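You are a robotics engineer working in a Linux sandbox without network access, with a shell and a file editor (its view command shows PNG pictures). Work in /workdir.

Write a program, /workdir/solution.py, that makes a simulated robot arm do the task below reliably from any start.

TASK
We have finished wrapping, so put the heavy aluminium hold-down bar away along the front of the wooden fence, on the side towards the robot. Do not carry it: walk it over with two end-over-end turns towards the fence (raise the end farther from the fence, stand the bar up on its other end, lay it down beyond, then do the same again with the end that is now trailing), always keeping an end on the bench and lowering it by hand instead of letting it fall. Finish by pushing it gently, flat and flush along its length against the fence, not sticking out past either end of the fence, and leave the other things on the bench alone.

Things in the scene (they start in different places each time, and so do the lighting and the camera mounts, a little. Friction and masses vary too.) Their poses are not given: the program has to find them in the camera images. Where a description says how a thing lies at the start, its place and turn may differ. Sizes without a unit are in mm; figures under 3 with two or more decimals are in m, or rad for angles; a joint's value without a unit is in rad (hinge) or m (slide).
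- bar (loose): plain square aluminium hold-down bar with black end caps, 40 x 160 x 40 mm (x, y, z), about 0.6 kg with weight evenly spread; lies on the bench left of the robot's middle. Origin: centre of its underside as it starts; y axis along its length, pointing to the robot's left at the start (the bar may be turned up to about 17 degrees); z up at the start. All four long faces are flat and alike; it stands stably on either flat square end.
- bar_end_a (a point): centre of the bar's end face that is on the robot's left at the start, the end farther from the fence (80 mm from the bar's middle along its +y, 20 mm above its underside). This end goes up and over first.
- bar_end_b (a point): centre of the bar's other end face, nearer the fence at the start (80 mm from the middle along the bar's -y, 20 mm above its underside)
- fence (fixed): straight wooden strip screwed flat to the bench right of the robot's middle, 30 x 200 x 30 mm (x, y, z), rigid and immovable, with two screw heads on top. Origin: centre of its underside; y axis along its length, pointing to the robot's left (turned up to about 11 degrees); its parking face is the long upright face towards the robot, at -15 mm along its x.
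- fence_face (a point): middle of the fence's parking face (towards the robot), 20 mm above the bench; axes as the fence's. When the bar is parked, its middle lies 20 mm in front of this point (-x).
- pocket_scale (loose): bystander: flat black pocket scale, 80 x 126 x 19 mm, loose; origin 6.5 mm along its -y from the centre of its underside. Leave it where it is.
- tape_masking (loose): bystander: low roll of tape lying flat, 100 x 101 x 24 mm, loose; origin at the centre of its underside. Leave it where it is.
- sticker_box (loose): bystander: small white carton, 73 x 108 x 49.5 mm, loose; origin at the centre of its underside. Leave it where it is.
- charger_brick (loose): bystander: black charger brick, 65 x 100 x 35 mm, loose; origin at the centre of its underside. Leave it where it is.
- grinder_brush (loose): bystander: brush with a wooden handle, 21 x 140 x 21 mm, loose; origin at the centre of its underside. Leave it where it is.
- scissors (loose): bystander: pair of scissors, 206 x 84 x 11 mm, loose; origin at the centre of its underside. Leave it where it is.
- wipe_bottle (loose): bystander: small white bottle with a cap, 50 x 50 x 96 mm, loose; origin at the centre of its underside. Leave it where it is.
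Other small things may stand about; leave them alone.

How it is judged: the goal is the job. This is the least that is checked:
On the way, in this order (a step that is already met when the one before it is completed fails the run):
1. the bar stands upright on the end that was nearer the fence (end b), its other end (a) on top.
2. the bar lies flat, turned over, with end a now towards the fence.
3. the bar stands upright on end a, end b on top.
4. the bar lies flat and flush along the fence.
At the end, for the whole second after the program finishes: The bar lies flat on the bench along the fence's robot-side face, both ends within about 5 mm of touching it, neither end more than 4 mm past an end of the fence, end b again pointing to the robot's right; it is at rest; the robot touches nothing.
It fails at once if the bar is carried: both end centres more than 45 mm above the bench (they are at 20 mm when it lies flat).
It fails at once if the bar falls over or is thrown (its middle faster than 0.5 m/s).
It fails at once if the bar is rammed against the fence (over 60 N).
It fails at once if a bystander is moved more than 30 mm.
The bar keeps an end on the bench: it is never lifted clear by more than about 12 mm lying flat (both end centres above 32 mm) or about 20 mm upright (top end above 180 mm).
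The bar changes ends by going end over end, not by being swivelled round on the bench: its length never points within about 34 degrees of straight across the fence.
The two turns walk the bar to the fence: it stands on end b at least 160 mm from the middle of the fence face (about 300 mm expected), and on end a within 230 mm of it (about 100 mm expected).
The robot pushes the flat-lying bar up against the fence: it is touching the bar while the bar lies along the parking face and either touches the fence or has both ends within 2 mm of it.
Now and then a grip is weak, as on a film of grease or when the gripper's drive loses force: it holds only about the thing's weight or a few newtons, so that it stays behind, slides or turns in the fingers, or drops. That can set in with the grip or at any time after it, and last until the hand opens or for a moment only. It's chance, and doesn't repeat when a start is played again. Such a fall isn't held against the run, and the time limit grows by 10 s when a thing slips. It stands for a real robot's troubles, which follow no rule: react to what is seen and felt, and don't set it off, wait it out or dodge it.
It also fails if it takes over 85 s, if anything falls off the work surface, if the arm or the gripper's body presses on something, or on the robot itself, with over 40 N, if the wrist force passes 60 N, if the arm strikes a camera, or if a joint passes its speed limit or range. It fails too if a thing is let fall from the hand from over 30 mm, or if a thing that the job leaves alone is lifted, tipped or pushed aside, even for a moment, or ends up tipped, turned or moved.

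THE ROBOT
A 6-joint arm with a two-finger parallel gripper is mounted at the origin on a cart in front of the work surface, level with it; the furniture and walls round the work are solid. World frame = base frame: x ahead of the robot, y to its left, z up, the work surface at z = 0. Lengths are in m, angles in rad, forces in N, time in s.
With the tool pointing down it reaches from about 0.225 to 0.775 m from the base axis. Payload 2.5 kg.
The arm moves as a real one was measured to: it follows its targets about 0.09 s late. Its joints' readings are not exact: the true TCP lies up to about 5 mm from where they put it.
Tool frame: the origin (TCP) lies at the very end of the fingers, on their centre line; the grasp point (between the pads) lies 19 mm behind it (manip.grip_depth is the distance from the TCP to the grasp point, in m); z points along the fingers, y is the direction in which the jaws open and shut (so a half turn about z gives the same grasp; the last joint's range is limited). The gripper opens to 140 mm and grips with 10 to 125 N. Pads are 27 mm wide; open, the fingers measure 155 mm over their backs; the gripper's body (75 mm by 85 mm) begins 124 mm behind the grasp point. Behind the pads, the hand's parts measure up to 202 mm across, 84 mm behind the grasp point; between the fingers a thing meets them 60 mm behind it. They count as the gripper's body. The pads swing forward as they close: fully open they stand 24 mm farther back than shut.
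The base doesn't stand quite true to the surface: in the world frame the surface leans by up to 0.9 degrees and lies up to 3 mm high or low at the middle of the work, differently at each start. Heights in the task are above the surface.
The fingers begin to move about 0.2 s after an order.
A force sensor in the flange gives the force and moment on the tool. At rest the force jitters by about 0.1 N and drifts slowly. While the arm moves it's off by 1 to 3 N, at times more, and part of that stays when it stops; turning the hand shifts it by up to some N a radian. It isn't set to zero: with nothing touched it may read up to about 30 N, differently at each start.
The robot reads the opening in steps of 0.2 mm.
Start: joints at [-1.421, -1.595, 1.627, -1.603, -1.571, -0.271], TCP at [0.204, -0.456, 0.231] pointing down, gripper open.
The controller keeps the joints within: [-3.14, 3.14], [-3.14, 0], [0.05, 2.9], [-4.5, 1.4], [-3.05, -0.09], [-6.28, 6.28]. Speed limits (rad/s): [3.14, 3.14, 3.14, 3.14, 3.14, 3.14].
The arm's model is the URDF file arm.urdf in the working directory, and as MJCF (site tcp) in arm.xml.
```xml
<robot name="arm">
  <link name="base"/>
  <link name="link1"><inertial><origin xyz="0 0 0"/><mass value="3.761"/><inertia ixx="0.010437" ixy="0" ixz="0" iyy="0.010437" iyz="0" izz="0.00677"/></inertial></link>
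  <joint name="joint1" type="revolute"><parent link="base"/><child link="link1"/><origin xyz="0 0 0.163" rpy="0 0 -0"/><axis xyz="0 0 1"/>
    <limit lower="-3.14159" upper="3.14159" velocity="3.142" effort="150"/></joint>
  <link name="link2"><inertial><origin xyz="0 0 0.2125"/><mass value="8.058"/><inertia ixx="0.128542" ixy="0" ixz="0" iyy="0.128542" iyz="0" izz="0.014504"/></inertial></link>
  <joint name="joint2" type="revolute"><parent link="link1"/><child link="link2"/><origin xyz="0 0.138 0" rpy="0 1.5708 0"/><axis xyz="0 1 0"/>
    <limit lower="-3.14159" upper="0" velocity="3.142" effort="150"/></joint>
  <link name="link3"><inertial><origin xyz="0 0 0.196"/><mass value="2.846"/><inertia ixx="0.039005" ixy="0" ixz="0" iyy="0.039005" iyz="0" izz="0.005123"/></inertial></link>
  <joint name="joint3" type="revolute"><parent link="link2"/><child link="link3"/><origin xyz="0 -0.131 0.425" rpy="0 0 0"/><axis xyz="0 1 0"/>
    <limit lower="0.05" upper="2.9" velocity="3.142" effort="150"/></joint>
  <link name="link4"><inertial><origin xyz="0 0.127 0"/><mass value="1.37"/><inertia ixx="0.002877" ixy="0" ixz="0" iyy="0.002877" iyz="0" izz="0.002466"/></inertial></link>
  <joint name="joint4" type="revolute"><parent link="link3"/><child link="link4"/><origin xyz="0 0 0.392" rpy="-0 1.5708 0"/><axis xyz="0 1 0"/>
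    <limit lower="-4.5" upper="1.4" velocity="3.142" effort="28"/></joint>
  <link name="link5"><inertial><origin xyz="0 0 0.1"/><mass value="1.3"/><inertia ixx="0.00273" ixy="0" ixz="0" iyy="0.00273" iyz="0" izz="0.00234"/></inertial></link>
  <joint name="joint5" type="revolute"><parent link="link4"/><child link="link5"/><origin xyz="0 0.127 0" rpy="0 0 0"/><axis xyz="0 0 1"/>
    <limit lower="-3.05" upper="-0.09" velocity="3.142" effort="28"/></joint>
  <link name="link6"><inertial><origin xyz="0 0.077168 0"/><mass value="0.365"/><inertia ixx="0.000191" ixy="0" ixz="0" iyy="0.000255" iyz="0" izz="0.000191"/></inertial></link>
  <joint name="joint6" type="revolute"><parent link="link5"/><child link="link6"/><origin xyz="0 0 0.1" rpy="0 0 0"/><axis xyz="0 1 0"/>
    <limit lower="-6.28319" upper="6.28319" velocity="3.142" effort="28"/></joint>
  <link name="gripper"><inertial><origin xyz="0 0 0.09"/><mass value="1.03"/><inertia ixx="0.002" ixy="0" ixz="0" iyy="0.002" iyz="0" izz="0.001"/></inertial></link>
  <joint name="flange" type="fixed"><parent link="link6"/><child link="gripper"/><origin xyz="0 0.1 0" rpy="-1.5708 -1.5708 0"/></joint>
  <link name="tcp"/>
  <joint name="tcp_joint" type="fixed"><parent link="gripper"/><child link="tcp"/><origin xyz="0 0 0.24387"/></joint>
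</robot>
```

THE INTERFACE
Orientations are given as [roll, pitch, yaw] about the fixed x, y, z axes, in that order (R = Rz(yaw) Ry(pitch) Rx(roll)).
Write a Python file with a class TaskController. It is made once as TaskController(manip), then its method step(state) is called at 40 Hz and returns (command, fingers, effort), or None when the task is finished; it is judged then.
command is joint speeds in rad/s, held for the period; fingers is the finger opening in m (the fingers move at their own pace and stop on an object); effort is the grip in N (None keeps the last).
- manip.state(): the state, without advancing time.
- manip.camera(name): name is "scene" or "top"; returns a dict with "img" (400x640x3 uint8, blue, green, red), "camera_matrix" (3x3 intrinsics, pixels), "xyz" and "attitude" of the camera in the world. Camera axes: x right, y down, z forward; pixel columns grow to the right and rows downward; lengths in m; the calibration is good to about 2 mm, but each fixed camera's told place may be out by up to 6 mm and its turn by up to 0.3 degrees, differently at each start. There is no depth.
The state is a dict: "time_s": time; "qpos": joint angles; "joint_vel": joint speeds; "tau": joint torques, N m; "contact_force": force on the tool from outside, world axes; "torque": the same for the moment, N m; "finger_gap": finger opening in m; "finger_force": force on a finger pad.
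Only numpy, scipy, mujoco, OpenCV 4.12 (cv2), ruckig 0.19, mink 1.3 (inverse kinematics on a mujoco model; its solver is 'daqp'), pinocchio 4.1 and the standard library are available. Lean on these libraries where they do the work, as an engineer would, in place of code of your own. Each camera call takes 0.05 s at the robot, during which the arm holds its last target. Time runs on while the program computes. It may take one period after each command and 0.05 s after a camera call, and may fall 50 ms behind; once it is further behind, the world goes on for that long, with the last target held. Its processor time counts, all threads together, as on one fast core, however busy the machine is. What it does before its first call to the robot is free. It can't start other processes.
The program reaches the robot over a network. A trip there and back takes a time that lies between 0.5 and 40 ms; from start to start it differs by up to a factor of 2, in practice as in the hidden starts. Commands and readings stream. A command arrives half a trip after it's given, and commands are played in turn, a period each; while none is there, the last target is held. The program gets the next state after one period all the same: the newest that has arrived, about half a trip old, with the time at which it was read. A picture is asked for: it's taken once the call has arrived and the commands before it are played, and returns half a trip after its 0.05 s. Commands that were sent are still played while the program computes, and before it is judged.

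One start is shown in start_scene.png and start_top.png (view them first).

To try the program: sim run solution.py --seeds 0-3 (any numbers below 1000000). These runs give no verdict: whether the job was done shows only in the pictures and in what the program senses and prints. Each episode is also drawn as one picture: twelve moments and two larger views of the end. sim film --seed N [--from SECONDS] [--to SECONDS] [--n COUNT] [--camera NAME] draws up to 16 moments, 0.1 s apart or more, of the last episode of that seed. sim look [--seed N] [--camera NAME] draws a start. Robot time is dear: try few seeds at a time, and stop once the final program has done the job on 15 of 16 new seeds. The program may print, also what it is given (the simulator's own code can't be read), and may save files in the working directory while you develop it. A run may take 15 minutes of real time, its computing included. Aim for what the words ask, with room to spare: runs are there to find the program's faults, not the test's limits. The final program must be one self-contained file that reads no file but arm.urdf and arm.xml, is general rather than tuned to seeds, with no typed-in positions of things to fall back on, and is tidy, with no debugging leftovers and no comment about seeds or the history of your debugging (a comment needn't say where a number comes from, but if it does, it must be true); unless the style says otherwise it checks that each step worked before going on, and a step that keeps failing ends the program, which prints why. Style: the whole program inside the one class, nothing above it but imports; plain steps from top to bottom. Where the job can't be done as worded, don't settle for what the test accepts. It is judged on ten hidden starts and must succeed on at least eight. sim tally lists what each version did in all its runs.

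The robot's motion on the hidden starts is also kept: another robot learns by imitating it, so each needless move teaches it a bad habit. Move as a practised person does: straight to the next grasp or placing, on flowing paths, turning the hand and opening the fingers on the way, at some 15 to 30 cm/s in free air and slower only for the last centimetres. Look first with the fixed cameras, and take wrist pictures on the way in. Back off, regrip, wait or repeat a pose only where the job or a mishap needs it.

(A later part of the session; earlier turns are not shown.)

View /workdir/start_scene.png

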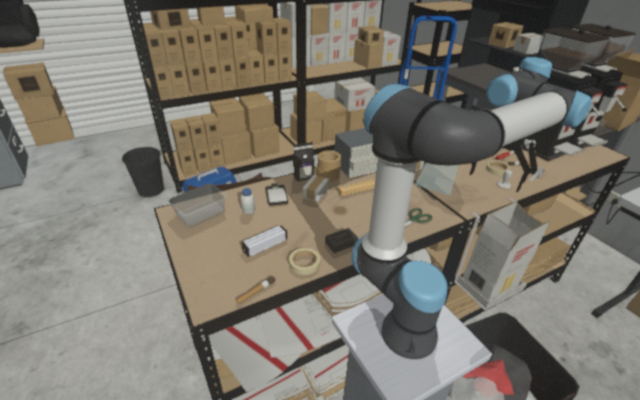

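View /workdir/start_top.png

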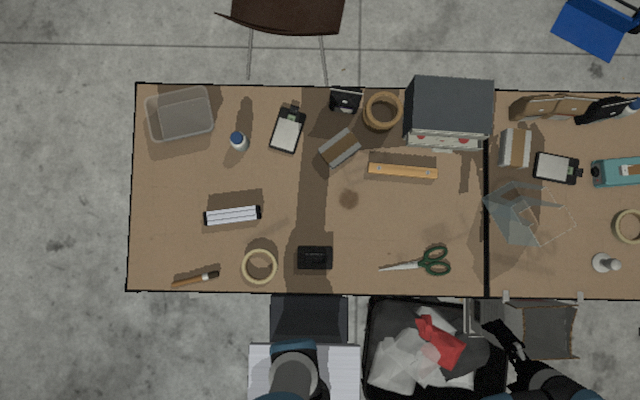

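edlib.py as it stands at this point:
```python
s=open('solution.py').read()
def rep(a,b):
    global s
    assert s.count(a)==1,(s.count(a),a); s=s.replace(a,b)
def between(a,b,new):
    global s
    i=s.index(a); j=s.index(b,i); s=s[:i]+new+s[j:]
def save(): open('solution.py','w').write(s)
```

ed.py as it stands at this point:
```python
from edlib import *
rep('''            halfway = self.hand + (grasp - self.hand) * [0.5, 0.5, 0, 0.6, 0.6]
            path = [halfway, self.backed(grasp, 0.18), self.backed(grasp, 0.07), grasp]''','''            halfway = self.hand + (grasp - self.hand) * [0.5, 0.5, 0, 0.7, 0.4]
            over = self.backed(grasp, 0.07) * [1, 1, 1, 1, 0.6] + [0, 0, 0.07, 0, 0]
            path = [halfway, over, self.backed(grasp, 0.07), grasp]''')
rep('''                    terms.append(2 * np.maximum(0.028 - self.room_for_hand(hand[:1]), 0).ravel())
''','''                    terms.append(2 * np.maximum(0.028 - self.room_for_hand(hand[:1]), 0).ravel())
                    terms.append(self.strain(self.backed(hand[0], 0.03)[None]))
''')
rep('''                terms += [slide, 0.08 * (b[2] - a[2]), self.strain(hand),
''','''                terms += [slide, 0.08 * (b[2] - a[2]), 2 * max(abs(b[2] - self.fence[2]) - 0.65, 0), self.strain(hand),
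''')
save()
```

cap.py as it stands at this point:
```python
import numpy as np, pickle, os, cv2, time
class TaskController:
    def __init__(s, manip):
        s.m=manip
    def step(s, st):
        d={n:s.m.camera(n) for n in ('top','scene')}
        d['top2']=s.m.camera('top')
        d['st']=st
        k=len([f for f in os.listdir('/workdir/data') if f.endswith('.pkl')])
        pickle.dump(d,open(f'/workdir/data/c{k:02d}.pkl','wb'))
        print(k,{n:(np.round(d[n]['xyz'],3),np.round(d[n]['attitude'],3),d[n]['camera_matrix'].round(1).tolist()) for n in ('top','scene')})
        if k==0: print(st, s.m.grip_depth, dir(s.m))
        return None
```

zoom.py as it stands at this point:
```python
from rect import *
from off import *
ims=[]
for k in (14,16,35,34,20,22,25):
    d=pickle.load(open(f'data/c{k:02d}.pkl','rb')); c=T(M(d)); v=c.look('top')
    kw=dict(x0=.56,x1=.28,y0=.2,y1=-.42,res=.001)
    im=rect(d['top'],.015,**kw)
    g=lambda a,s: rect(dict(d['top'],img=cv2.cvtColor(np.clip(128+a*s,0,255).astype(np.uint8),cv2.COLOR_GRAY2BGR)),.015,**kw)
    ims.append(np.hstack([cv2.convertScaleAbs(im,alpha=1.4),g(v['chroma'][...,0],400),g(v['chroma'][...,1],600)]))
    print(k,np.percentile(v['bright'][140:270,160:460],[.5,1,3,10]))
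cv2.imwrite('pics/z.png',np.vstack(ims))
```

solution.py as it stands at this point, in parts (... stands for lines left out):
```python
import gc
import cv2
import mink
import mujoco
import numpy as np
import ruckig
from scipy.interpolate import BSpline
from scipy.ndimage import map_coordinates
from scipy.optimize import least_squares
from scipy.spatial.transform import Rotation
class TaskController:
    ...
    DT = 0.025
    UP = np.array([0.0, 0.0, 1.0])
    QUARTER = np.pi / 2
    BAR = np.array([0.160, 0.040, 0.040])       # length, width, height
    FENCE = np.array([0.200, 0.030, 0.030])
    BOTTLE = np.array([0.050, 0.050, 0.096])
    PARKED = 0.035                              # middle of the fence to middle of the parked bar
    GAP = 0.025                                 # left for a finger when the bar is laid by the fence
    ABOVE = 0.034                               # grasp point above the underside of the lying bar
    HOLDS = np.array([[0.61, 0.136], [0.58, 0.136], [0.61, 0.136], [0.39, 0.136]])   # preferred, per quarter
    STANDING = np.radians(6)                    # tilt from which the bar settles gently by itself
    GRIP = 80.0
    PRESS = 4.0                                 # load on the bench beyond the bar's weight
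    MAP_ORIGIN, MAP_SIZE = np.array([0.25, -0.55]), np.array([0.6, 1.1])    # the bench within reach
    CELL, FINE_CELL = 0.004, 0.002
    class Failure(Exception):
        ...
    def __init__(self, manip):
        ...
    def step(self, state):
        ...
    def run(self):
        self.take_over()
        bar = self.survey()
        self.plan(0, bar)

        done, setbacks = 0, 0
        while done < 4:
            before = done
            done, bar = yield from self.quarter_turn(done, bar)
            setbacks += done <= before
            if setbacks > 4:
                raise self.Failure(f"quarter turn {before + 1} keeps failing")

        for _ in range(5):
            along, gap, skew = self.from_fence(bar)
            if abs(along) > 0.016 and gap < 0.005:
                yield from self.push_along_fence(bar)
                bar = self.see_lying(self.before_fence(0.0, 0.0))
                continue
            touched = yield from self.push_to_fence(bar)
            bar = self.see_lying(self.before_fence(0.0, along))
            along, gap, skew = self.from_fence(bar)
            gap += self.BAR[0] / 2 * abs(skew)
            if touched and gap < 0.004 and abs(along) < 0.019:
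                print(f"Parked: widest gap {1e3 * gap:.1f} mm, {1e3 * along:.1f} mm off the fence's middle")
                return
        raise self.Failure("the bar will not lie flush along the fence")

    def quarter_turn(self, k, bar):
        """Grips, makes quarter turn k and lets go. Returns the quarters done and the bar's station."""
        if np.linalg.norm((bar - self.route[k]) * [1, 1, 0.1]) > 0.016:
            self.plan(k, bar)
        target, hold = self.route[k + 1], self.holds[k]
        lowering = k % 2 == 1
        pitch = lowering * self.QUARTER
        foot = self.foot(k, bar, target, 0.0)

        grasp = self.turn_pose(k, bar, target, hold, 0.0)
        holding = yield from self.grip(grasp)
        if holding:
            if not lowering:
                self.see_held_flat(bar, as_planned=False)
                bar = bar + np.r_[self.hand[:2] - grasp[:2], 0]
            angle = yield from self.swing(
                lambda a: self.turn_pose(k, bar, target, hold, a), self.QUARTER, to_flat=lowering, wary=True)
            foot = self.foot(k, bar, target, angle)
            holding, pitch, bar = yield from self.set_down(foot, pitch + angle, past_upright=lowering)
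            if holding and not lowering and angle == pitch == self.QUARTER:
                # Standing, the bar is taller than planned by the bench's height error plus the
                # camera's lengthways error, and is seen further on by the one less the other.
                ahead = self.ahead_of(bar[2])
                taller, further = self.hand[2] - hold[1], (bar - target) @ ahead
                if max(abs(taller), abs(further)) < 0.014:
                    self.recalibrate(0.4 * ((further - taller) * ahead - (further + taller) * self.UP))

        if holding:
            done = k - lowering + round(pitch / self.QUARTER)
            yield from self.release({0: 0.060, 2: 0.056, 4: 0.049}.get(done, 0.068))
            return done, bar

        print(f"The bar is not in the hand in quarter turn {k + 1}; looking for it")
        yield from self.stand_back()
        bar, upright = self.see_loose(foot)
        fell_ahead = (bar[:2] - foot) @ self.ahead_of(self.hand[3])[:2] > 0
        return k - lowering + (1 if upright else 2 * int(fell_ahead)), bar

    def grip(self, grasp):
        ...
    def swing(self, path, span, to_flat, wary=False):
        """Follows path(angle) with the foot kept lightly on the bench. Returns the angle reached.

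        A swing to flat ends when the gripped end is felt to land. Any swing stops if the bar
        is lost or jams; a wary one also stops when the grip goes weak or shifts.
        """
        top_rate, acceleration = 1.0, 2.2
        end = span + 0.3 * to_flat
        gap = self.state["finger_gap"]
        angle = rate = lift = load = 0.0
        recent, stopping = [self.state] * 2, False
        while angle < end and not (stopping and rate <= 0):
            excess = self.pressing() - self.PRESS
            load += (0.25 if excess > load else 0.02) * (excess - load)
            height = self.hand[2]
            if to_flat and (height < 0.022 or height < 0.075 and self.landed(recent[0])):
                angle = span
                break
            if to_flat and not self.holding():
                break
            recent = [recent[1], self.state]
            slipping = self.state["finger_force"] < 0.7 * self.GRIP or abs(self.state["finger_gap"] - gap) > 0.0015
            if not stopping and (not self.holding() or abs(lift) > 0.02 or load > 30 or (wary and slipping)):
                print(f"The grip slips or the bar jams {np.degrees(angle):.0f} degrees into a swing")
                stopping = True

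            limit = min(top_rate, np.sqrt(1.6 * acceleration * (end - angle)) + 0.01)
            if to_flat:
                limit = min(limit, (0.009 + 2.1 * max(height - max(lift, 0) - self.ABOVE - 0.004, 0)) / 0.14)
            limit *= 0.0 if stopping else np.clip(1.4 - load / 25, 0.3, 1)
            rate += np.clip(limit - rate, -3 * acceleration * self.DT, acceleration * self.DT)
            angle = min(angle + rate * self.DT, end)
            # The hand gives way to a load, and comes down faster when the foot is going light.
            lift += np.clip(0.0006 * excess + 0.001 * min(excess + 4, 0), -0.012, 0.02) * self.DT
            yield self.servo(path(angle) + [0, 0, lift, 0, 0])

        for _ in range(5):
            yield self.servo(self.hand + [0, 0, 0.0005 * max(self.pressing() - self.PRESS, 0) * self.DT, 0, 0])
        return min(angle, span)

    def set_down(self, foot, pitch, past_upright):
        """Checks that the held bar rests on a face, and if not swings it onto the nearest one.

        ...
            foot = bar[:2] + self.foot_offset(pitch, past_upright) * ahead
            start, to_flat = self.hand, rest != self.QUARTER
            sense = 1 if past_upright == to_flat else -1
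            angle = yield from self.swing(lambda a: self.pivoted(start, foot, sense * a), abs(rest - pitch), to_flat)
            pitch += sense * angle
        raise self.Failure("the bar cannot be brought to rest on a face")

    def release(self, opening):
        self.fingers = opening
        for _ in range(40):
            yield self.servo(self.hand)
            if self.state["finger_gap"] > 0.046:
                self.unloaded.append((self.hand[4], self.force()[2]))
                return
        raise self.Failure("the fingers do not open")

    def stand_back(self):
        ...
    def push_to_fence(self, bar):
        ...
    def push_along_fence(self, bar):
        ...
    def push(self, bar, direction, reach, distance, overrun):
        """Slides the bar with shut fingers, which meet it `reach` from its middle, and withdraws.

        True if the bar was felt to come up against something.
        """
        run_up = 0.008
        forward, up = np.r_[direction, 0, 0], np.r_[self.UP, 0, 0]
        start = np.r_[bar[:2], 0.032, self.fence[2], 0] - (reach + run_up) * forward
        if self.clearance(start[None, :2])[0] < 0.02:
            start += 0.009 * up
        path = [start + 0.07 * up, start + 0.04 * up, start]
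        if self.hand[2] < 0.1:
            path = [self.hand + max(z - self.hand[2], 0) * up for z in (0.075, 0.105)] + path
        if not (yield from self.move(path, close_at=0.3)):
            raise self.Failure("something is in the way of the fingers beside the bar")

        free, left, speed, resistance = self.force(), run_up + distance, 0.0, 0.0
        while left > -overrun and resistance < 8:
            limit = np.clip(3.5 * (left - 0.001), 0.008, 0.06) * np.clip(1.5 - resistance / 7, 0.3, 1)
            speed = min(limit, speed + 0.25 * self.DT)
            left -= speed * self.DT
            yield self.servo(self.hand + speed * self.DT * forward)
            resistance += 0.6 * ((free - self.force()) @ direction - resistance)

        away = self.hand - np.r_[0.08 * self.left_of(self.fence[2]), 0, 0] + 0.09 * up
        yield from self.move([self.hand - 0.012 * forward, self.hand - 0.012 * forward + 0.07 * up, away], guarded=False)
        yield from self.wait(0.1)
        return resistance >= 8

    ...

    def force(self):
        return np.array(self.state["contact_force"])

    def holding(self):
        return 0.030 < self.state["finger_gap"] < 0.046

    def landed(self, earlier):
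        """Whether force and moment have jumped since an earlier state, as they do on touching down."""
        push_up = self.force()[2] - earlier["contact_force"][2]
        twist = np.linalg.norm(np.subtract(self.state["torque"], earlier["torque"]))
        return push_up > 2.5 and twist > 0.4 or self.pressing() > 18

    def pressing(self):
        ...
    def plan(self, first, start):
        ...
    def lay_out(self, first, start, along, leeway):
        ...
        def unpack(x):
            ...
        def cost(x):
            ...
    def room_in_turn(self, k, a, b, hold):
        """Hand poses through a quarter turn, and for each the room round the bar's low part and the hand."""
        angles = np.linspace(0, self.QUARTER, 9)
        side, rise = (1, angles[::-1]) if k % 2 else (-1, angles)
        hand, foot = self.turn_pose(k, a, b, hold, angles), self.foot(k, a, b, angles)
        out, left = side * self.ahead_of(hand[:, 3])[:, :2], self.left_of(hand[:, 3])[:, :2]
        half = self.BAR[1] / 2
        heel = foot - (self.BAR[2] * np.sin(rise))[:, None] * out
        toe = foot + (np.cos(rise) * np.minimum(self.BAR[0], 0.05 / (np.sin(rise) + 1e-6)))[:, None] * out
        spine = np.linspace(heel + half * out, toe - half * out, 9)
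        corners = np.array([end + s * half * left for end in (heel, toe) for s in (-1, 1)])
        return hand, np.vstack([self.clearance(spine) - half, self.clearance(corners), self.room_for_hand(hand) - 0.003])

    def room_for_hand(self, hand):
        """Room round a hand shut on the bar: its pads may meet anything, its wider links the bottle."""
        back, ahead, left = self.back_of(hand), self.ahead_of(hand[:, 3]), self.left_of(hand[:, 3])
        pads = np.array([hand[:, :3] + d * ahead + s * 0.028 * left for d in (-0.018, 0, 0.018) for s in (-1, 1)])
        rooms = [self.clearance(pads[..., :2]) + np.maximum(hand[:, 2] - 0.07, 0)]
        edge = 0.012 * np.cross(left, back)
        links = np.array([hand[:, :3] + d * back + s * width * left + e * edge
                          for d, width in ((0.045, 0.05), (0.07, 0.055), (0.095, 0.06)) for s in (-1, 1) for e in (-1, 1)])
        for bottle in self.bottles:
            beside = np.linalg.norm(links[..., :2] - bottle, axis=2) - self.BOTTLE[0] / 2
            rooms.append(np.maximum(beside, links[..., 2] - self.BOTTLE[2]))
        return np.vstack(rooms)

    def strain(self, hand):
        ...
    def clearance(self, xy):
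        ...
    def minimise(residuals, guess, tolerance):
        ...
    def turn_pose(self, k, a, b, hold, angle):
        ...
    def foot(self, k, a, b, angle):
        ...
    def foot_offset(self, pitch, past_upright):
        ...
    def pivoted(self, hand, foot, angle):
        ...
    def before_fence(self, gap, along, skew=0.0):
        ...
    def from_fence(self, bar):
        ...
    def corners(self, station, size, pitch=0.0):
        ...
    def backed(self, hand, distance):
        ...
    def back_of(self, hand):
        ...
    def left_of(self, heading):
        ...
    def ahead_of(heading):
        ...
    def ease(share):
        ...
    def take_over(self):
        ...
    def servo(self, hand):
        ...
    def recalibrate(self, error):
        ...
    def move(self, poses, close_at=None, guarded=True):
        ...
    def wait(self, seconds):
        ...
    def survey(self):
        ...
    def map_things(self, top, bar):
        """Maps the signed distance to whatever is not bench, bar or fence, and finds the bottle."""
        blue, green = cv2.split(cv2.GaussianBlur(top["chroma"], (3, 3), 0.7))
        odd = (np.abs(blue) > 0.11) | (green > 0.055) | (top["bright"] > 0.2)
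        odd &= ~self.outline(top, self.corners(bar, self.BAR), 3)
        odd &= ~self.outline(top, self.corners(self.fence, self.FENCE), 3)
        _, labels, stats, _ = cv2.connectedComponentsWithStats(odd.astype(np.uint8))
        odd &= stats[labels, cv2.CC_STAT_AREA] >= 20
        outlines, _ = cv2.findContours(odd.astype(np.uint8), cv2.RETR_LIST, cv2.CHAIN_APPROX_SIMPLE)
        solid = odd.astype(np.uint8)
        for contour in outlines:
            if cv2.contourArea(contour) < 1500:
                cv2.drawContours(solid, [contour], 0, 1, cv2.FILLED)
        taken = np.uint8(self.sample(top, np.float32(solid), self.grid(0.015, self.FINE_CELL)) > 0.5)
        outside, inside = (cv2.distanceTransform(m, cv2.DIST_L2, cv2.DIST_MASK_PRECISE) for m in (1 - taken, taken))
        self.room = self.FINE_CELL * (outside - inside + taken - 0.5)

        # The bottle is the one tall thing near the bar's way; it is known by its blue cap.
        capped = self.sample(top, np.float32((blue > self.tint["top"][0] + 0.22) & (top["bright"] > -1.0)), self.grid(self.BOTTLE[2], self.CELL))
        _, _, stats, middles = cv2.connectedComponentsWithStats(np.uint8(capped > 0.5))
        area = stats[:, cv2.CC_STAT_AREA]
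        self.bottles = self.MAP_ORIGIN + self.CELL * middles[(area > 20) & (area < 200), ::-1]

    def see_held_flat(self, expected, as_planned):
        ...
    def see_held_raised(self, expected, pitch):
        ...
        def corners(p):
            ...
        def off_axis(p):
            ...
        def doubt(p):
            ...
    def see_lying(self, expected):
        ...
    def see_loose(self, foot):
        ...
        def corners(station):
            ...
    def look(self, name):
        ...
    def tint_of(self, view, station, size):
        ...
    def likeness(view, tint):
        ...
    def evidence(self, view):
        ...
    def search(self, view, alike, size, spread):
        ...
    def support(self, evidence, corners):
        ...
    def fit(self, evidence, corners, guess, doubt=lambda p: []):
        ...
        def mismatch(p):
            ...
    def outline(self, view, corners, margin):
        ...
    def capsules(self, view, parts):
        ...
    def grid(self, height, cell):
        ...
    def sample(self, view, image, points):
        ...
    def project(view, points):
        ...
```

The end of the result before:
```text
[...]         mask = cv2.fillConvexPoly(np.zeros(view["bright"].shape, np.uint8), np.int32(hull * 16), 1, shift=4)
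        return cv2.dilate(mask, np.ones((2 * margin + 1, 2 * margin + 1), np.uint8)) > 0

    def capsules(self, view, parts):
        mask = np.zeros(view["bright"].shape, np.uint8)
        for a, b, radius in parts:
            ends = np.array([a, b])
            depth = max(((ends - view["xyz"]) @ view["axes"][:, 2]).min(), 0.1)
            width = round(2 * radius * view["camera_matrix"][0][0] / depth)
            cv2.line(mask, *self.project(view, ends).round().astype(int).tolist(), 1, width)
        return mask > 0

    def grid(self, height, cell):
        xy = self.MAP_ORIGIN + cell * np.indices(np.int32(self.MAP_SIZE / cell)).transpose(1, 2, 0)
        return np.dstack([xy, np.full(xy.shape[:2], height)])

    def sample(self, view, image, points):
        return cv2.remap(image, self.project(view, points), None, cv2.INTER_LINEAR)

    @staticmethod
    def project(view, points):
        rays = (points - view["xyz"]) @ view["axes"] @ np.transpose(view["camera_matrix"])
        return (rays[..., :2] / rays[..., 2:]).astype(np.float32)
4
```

```bash
cd /workdir; cat > ed.py <<'E'
from edlib import *
rep('''        self.take_over()
        bar = self.survey()
        self.plan(0, bar)

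        done, setbacks''','''        # 1. Look at the bench and lay out the walk.
        self.take_over()
        bar = self.survey()
        self.plan(0, bar)

        # 2. Raise, lower, raise, lower. After a slip, go on from wherever the bar has come to rest.
        done, setbacks''')
rep('''        for _ in range(5):
            along, gap''','''        # 3. Push the bar against the fence, slide it along if it sticks out, and check the result.
        for _ in range(5):
            along, gap''')
between("            if holding and not lowering and angle","        if holding:\n            done","""            if holding and not lowering and angle == pitch == self.QUARTER and self.firm():
                self.learn_from_stand(bar, target, hold)

""")
rep('''    def release(self''','''    def learn_from_stand(self, bar, planned, hold):
        """Corrects the bench's height and the camera's lengthways error from a bar just stood up.

        The hand ends higher than planned by their sum; the bar is seen further on by their difference.
        """
        ahead = self.ahead_of(bar[2])
        higher, further = self.hand[2] - hold[1], (bar - planned) @ ahead
        bench, camera = (higher + further) / 2, (higher - further) / 2
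        if max(abs(higher), abs(further)) < 0.014:
            self.recalibrate(-0.8 * (bench * self.UP + camera * ahead))

    def release(self''')
rep("a wary one also stops when the grip goes weak or shifts.","a wary one also stops if the grip weakens or shifts in its first half.")
rep('''            slipping = self.state["finger_force"] < 0.7 * self.GRIP or abs(self.state["finger_gap"] - gap) > 0.0015
            if not stopping and (not self.holding() or abs(lift) > 0.02 or load > 30 or (wary and slipping)):
                print(f"The grip slips or the bar jams {np.degrees(angle):.0f} degrees into a swing")
                stopping = True
''','''            slipping = not self.firm() or abs(self.state["finger_gap"] - gap) > 0.0015
            astray = abs(lift) > 0.02 or load > 30
            if not stopping and (astray or not self.holding() or (wary and slipping and angle < span / 2)):
                cause = "The bar jams or shifts" if astray else "The grip gives way"
                print(f"{cause} {np.degrees(angle):.0f} degrees into a swing")
                stopping = True
''')
rep('''                limit = min(limit, (0.009 + 2.1 * max(height - max(lift, 0) - self.ABOVE - 0.004, 0)) / 0.14)
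''','''                to_go = max(height - max(lift, 0) - self.ABOVE - 0.004, 0)
                limit = min(limit, 0.065 + 15 * to_go, 0.25 if slipping and height < 0.09 else top_rate)
''')
rep("if to_flat and (height < 0.022 or height < 0.075 and self.landed(recent[0])):","if to_flat and (height < 0.022 or (height < 0.075 and self.landed(recent[0]))):")
rep("return push_up > 2.5 and twist > 0.4 or self.pressing() > 18","return (push_up > 2.5 and twist > 0.4) or self.pressing() > 18")
rep('''    def landed(self''','''    def firm(self):
        return self.state["finger_force"] > 0.7 * self.GRIP

    def landed(self''')
rep('''        yield from self.move([self.hand - 0.012 * forward, self.hand - 0.012 * forward + 0.07 * up, away], guarded=False)''','''        off = self.hand - 0.012 * forward
        yield from self.move([off, off + 0.07 * up, away], guarded=False)''')
rep('''        return hand, np.vstack([self.clearance(spine) - half, self.clearance(corners), self.room_for_hand(hand) - 0.003])''','''        rooms = [self.clearance(spine) - half, self.clearance(corners), self.room_for_hand(hand) - 0.003]
        return hand, np.vstack(rooms)''')
rep('''        links = np.array([hand[:, :3] + d * back + s * width * left + e * edge
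                          for d, width in ((0.045, 0.05), (0.07, 0.055), (0.095, 0.06)) for s in (-1, 1) for e in (-1, 1)])''','''        profile = ((0.045, 0.05), (0.07, 0.055), (0.095, 0.06))     # behind the grasp point, half width
        links = np.array([hand[:, :3] + d * back + s * width * left + e * edge
                          for d, width in profile for s in (-1, 1) for e in (-1, 1)])''')
rep('''        capped = self.sample(top, np.float32((blue > self.tint["top"][0] + 0.22) & (top["bright"] > -1.0)), self.grid(self.BOTTLE[2], self.CELL))''','''        cap = (blue > self.tint["top"][0] + 0.22) & (top["bright"] > -1.0)
        capped = self.sample(top, np.float32(cap), self.grid(self.BOTTLE[2], self.CELL))''')
save()
E
python ed.py; rm -f pre.py; time sim run solution.py --seeds 100-107
```

```text
seed 100: ran (37.32 s, 1.72 s of it while the program computed)
  peaks (forces smoothed over 0.04 s; joint_speed as a share of its limit): {'wrist_N': 14.7, 'joint_speed': 0.55}
  printed:
    Parked: widest gap 0.4 mm, -1.3 mm off the fence's middle
seed 101: ran (24.94 s, 1.87 s of it while the program computed)
  peaks (forces smoothed over 0.04 s; joint_speed as a share of its limit): {'wrist_N': 60.28, 'joint_speed': 0.53}
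  printed:
    Stopped: something is in the way of the fingers beside the bar
seed 102: ran (27.97 s, 0.64 s of it while the program computed)
  peaks (forces smoothed over 0.04 s; joint_speed as a share of its limit): {'wrist_N': 14.97, 'joint_speed': 0.55}
  printed:
    Parked: widest gap 0.5 mm, -0.6 mm off the fence's middle
seed 103: ran (28.27 s, 0.77 s of it while the program computed)
  peaks (forces smoothed over 0.04 s; joint_speed as a share of its limit): {'wrist_N': 18.85, 'joint_speed': 0.54}
  printed:
    Parked: widest gap 0.3 mm, -5.4 mm off the fence's middle
seed 104: ran (30.02 s, 0.51 s of it while the program computed)
  peaks (forces smoothed over 0.04 s; joint_speed as a share of its limit): {'wrist_N': 16.98, 'joint_speed': 0.54}
  printed:
    The grip gives way 3 degrees into a swing
    Parked: widest gap 0.3 mm, -3.0 mm off the fence's middle
seed 105: ran (28.26 s, 0.4 s of it while the program computed)
  peaks (forces smoothed over 0.04 s; joint_speed as a share of its limit): {'wrist_N': 23.88, 'joint_speed': 0.54}
  printed:
    Parked: widest gap 0.3 mm, -0.1 mm off the fence's middle
seed 106: ran (27.6 s, 0.48 s of it while the program computed)
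  peaks (forces smoothed over 0.04 s; joint_speed as a share of its limit): {'wrist_N': 15.65, 'joint_speed': 0.54}
  printed:
    Parked: widest gap 0.8 mm, 0.3 mm off the fence's middle
seed 107: ran (27.65 s, 0.57 s of it while the program computed)
  peaks (forces smoothed over 0.04 s; joint_speed as a share of its limit): {'wrist_N': 17.2, 'joint_speed': 0.55}
  printed:
    Parked: widest gap 0.2 mm, -1.0 mm off the fence's middle
seed 100 drawn, picture: /workdir/pics/film_67_100.png
seed 101 drawn, picture: /workdir/pics/film_67_101.png
seed 102 drawn, picture: /workdir/pics/film_67_102.png
seed 103 drawn, picture: /workdir/pics/film_67_103.png
seed 104 drawn, picture: /workdir/pics/film_67_104.png
seed 105 drawn, picture: /workdir/pics/film_67_105.png
seed 106 drawn, picture: /workdir/pics/film_67_106.png
seed 107 drawn, picture: /workdir/pics/film_67_107.png
8 run

real	3m30.770s
user	0m0.051s
sys	0m0.008s
```

View /workdir/pics/film_67_101.png

```bash
cd /workdir; sim run cap.py --seeds 101 >/dev/null; sim run cap.py --seeds 100 > /dev/null; python off.py 'data/c3[67].pkl'; python - <<'E'
import re
s=open('zoom.py').read().replace("(14,16,35,34,20,22,25)","(36,37)"); exec(s)
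E
```

View /workdir/pics/r.png

View /workdir/pics/z.png

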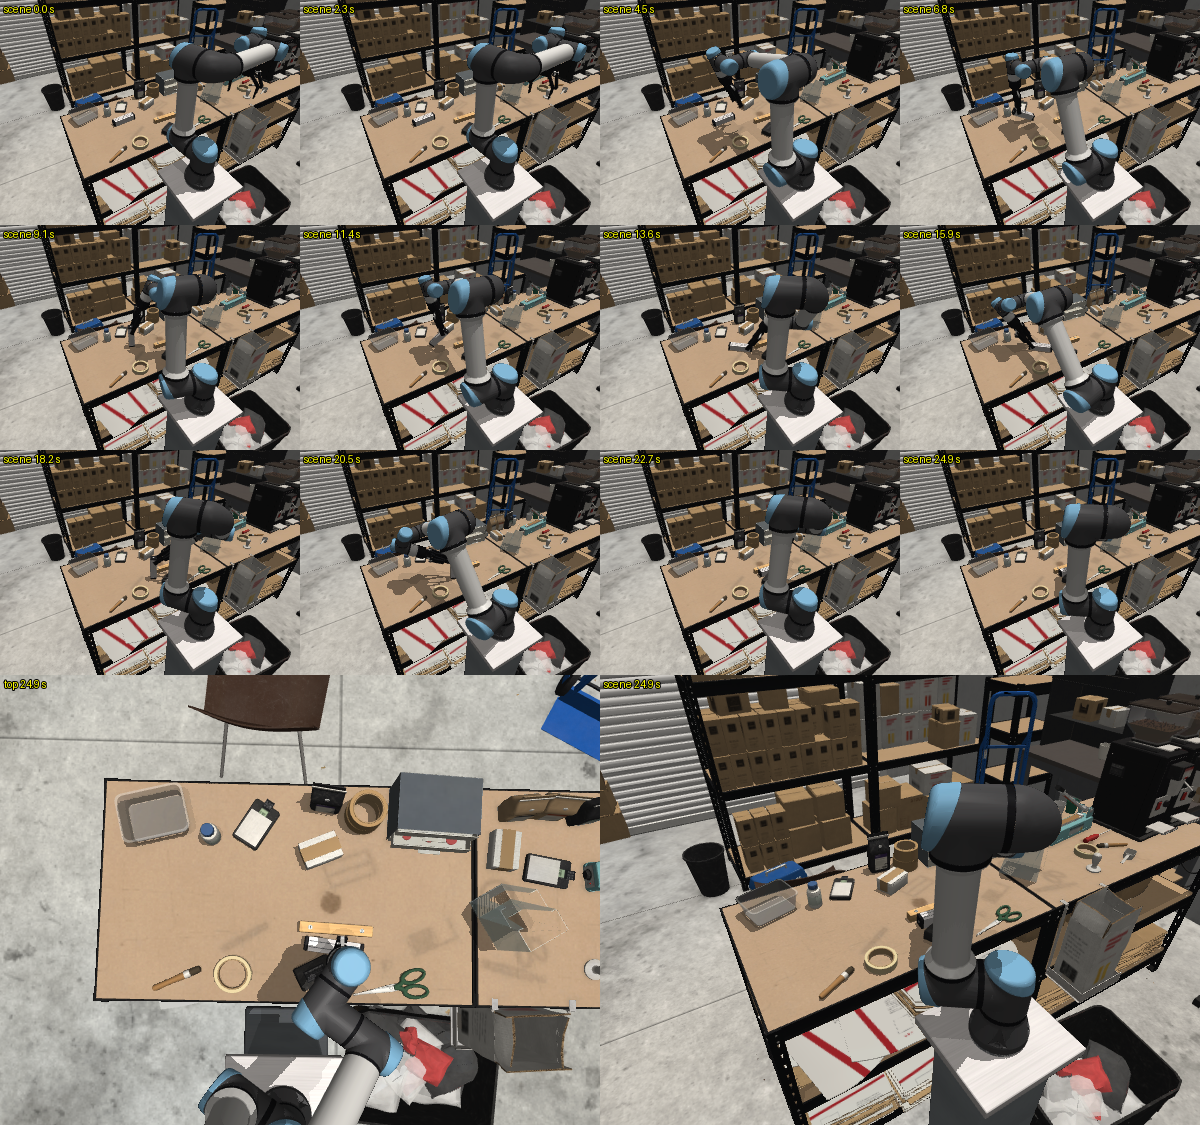

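```text
c36 [[35, 136], [33, 136], [35, 136], [22, 137]] [[0.74, 0.21]] 52 [ -87. -111. -130. -114.  -97.] [48, 47, 20, 25] agk [-0. 13. -4.] tight 4.7 0.25 1.86
c37 [[35, 136], [33, 136], [35, 136], [22, 136]] [[0.7, 0.18]] 116 [-106.  -99.  -93.  -87.  -81.] [38, 36, 36, 23] agk [-75.  22.  -0.] tight 11.8 0.25 1.47
36 [-1.29139175 -1.15782392 -0.69597762 -0.08144029]
37 [-0.86758166 -0.82640362 -0.67059988 -0.14295125]
```

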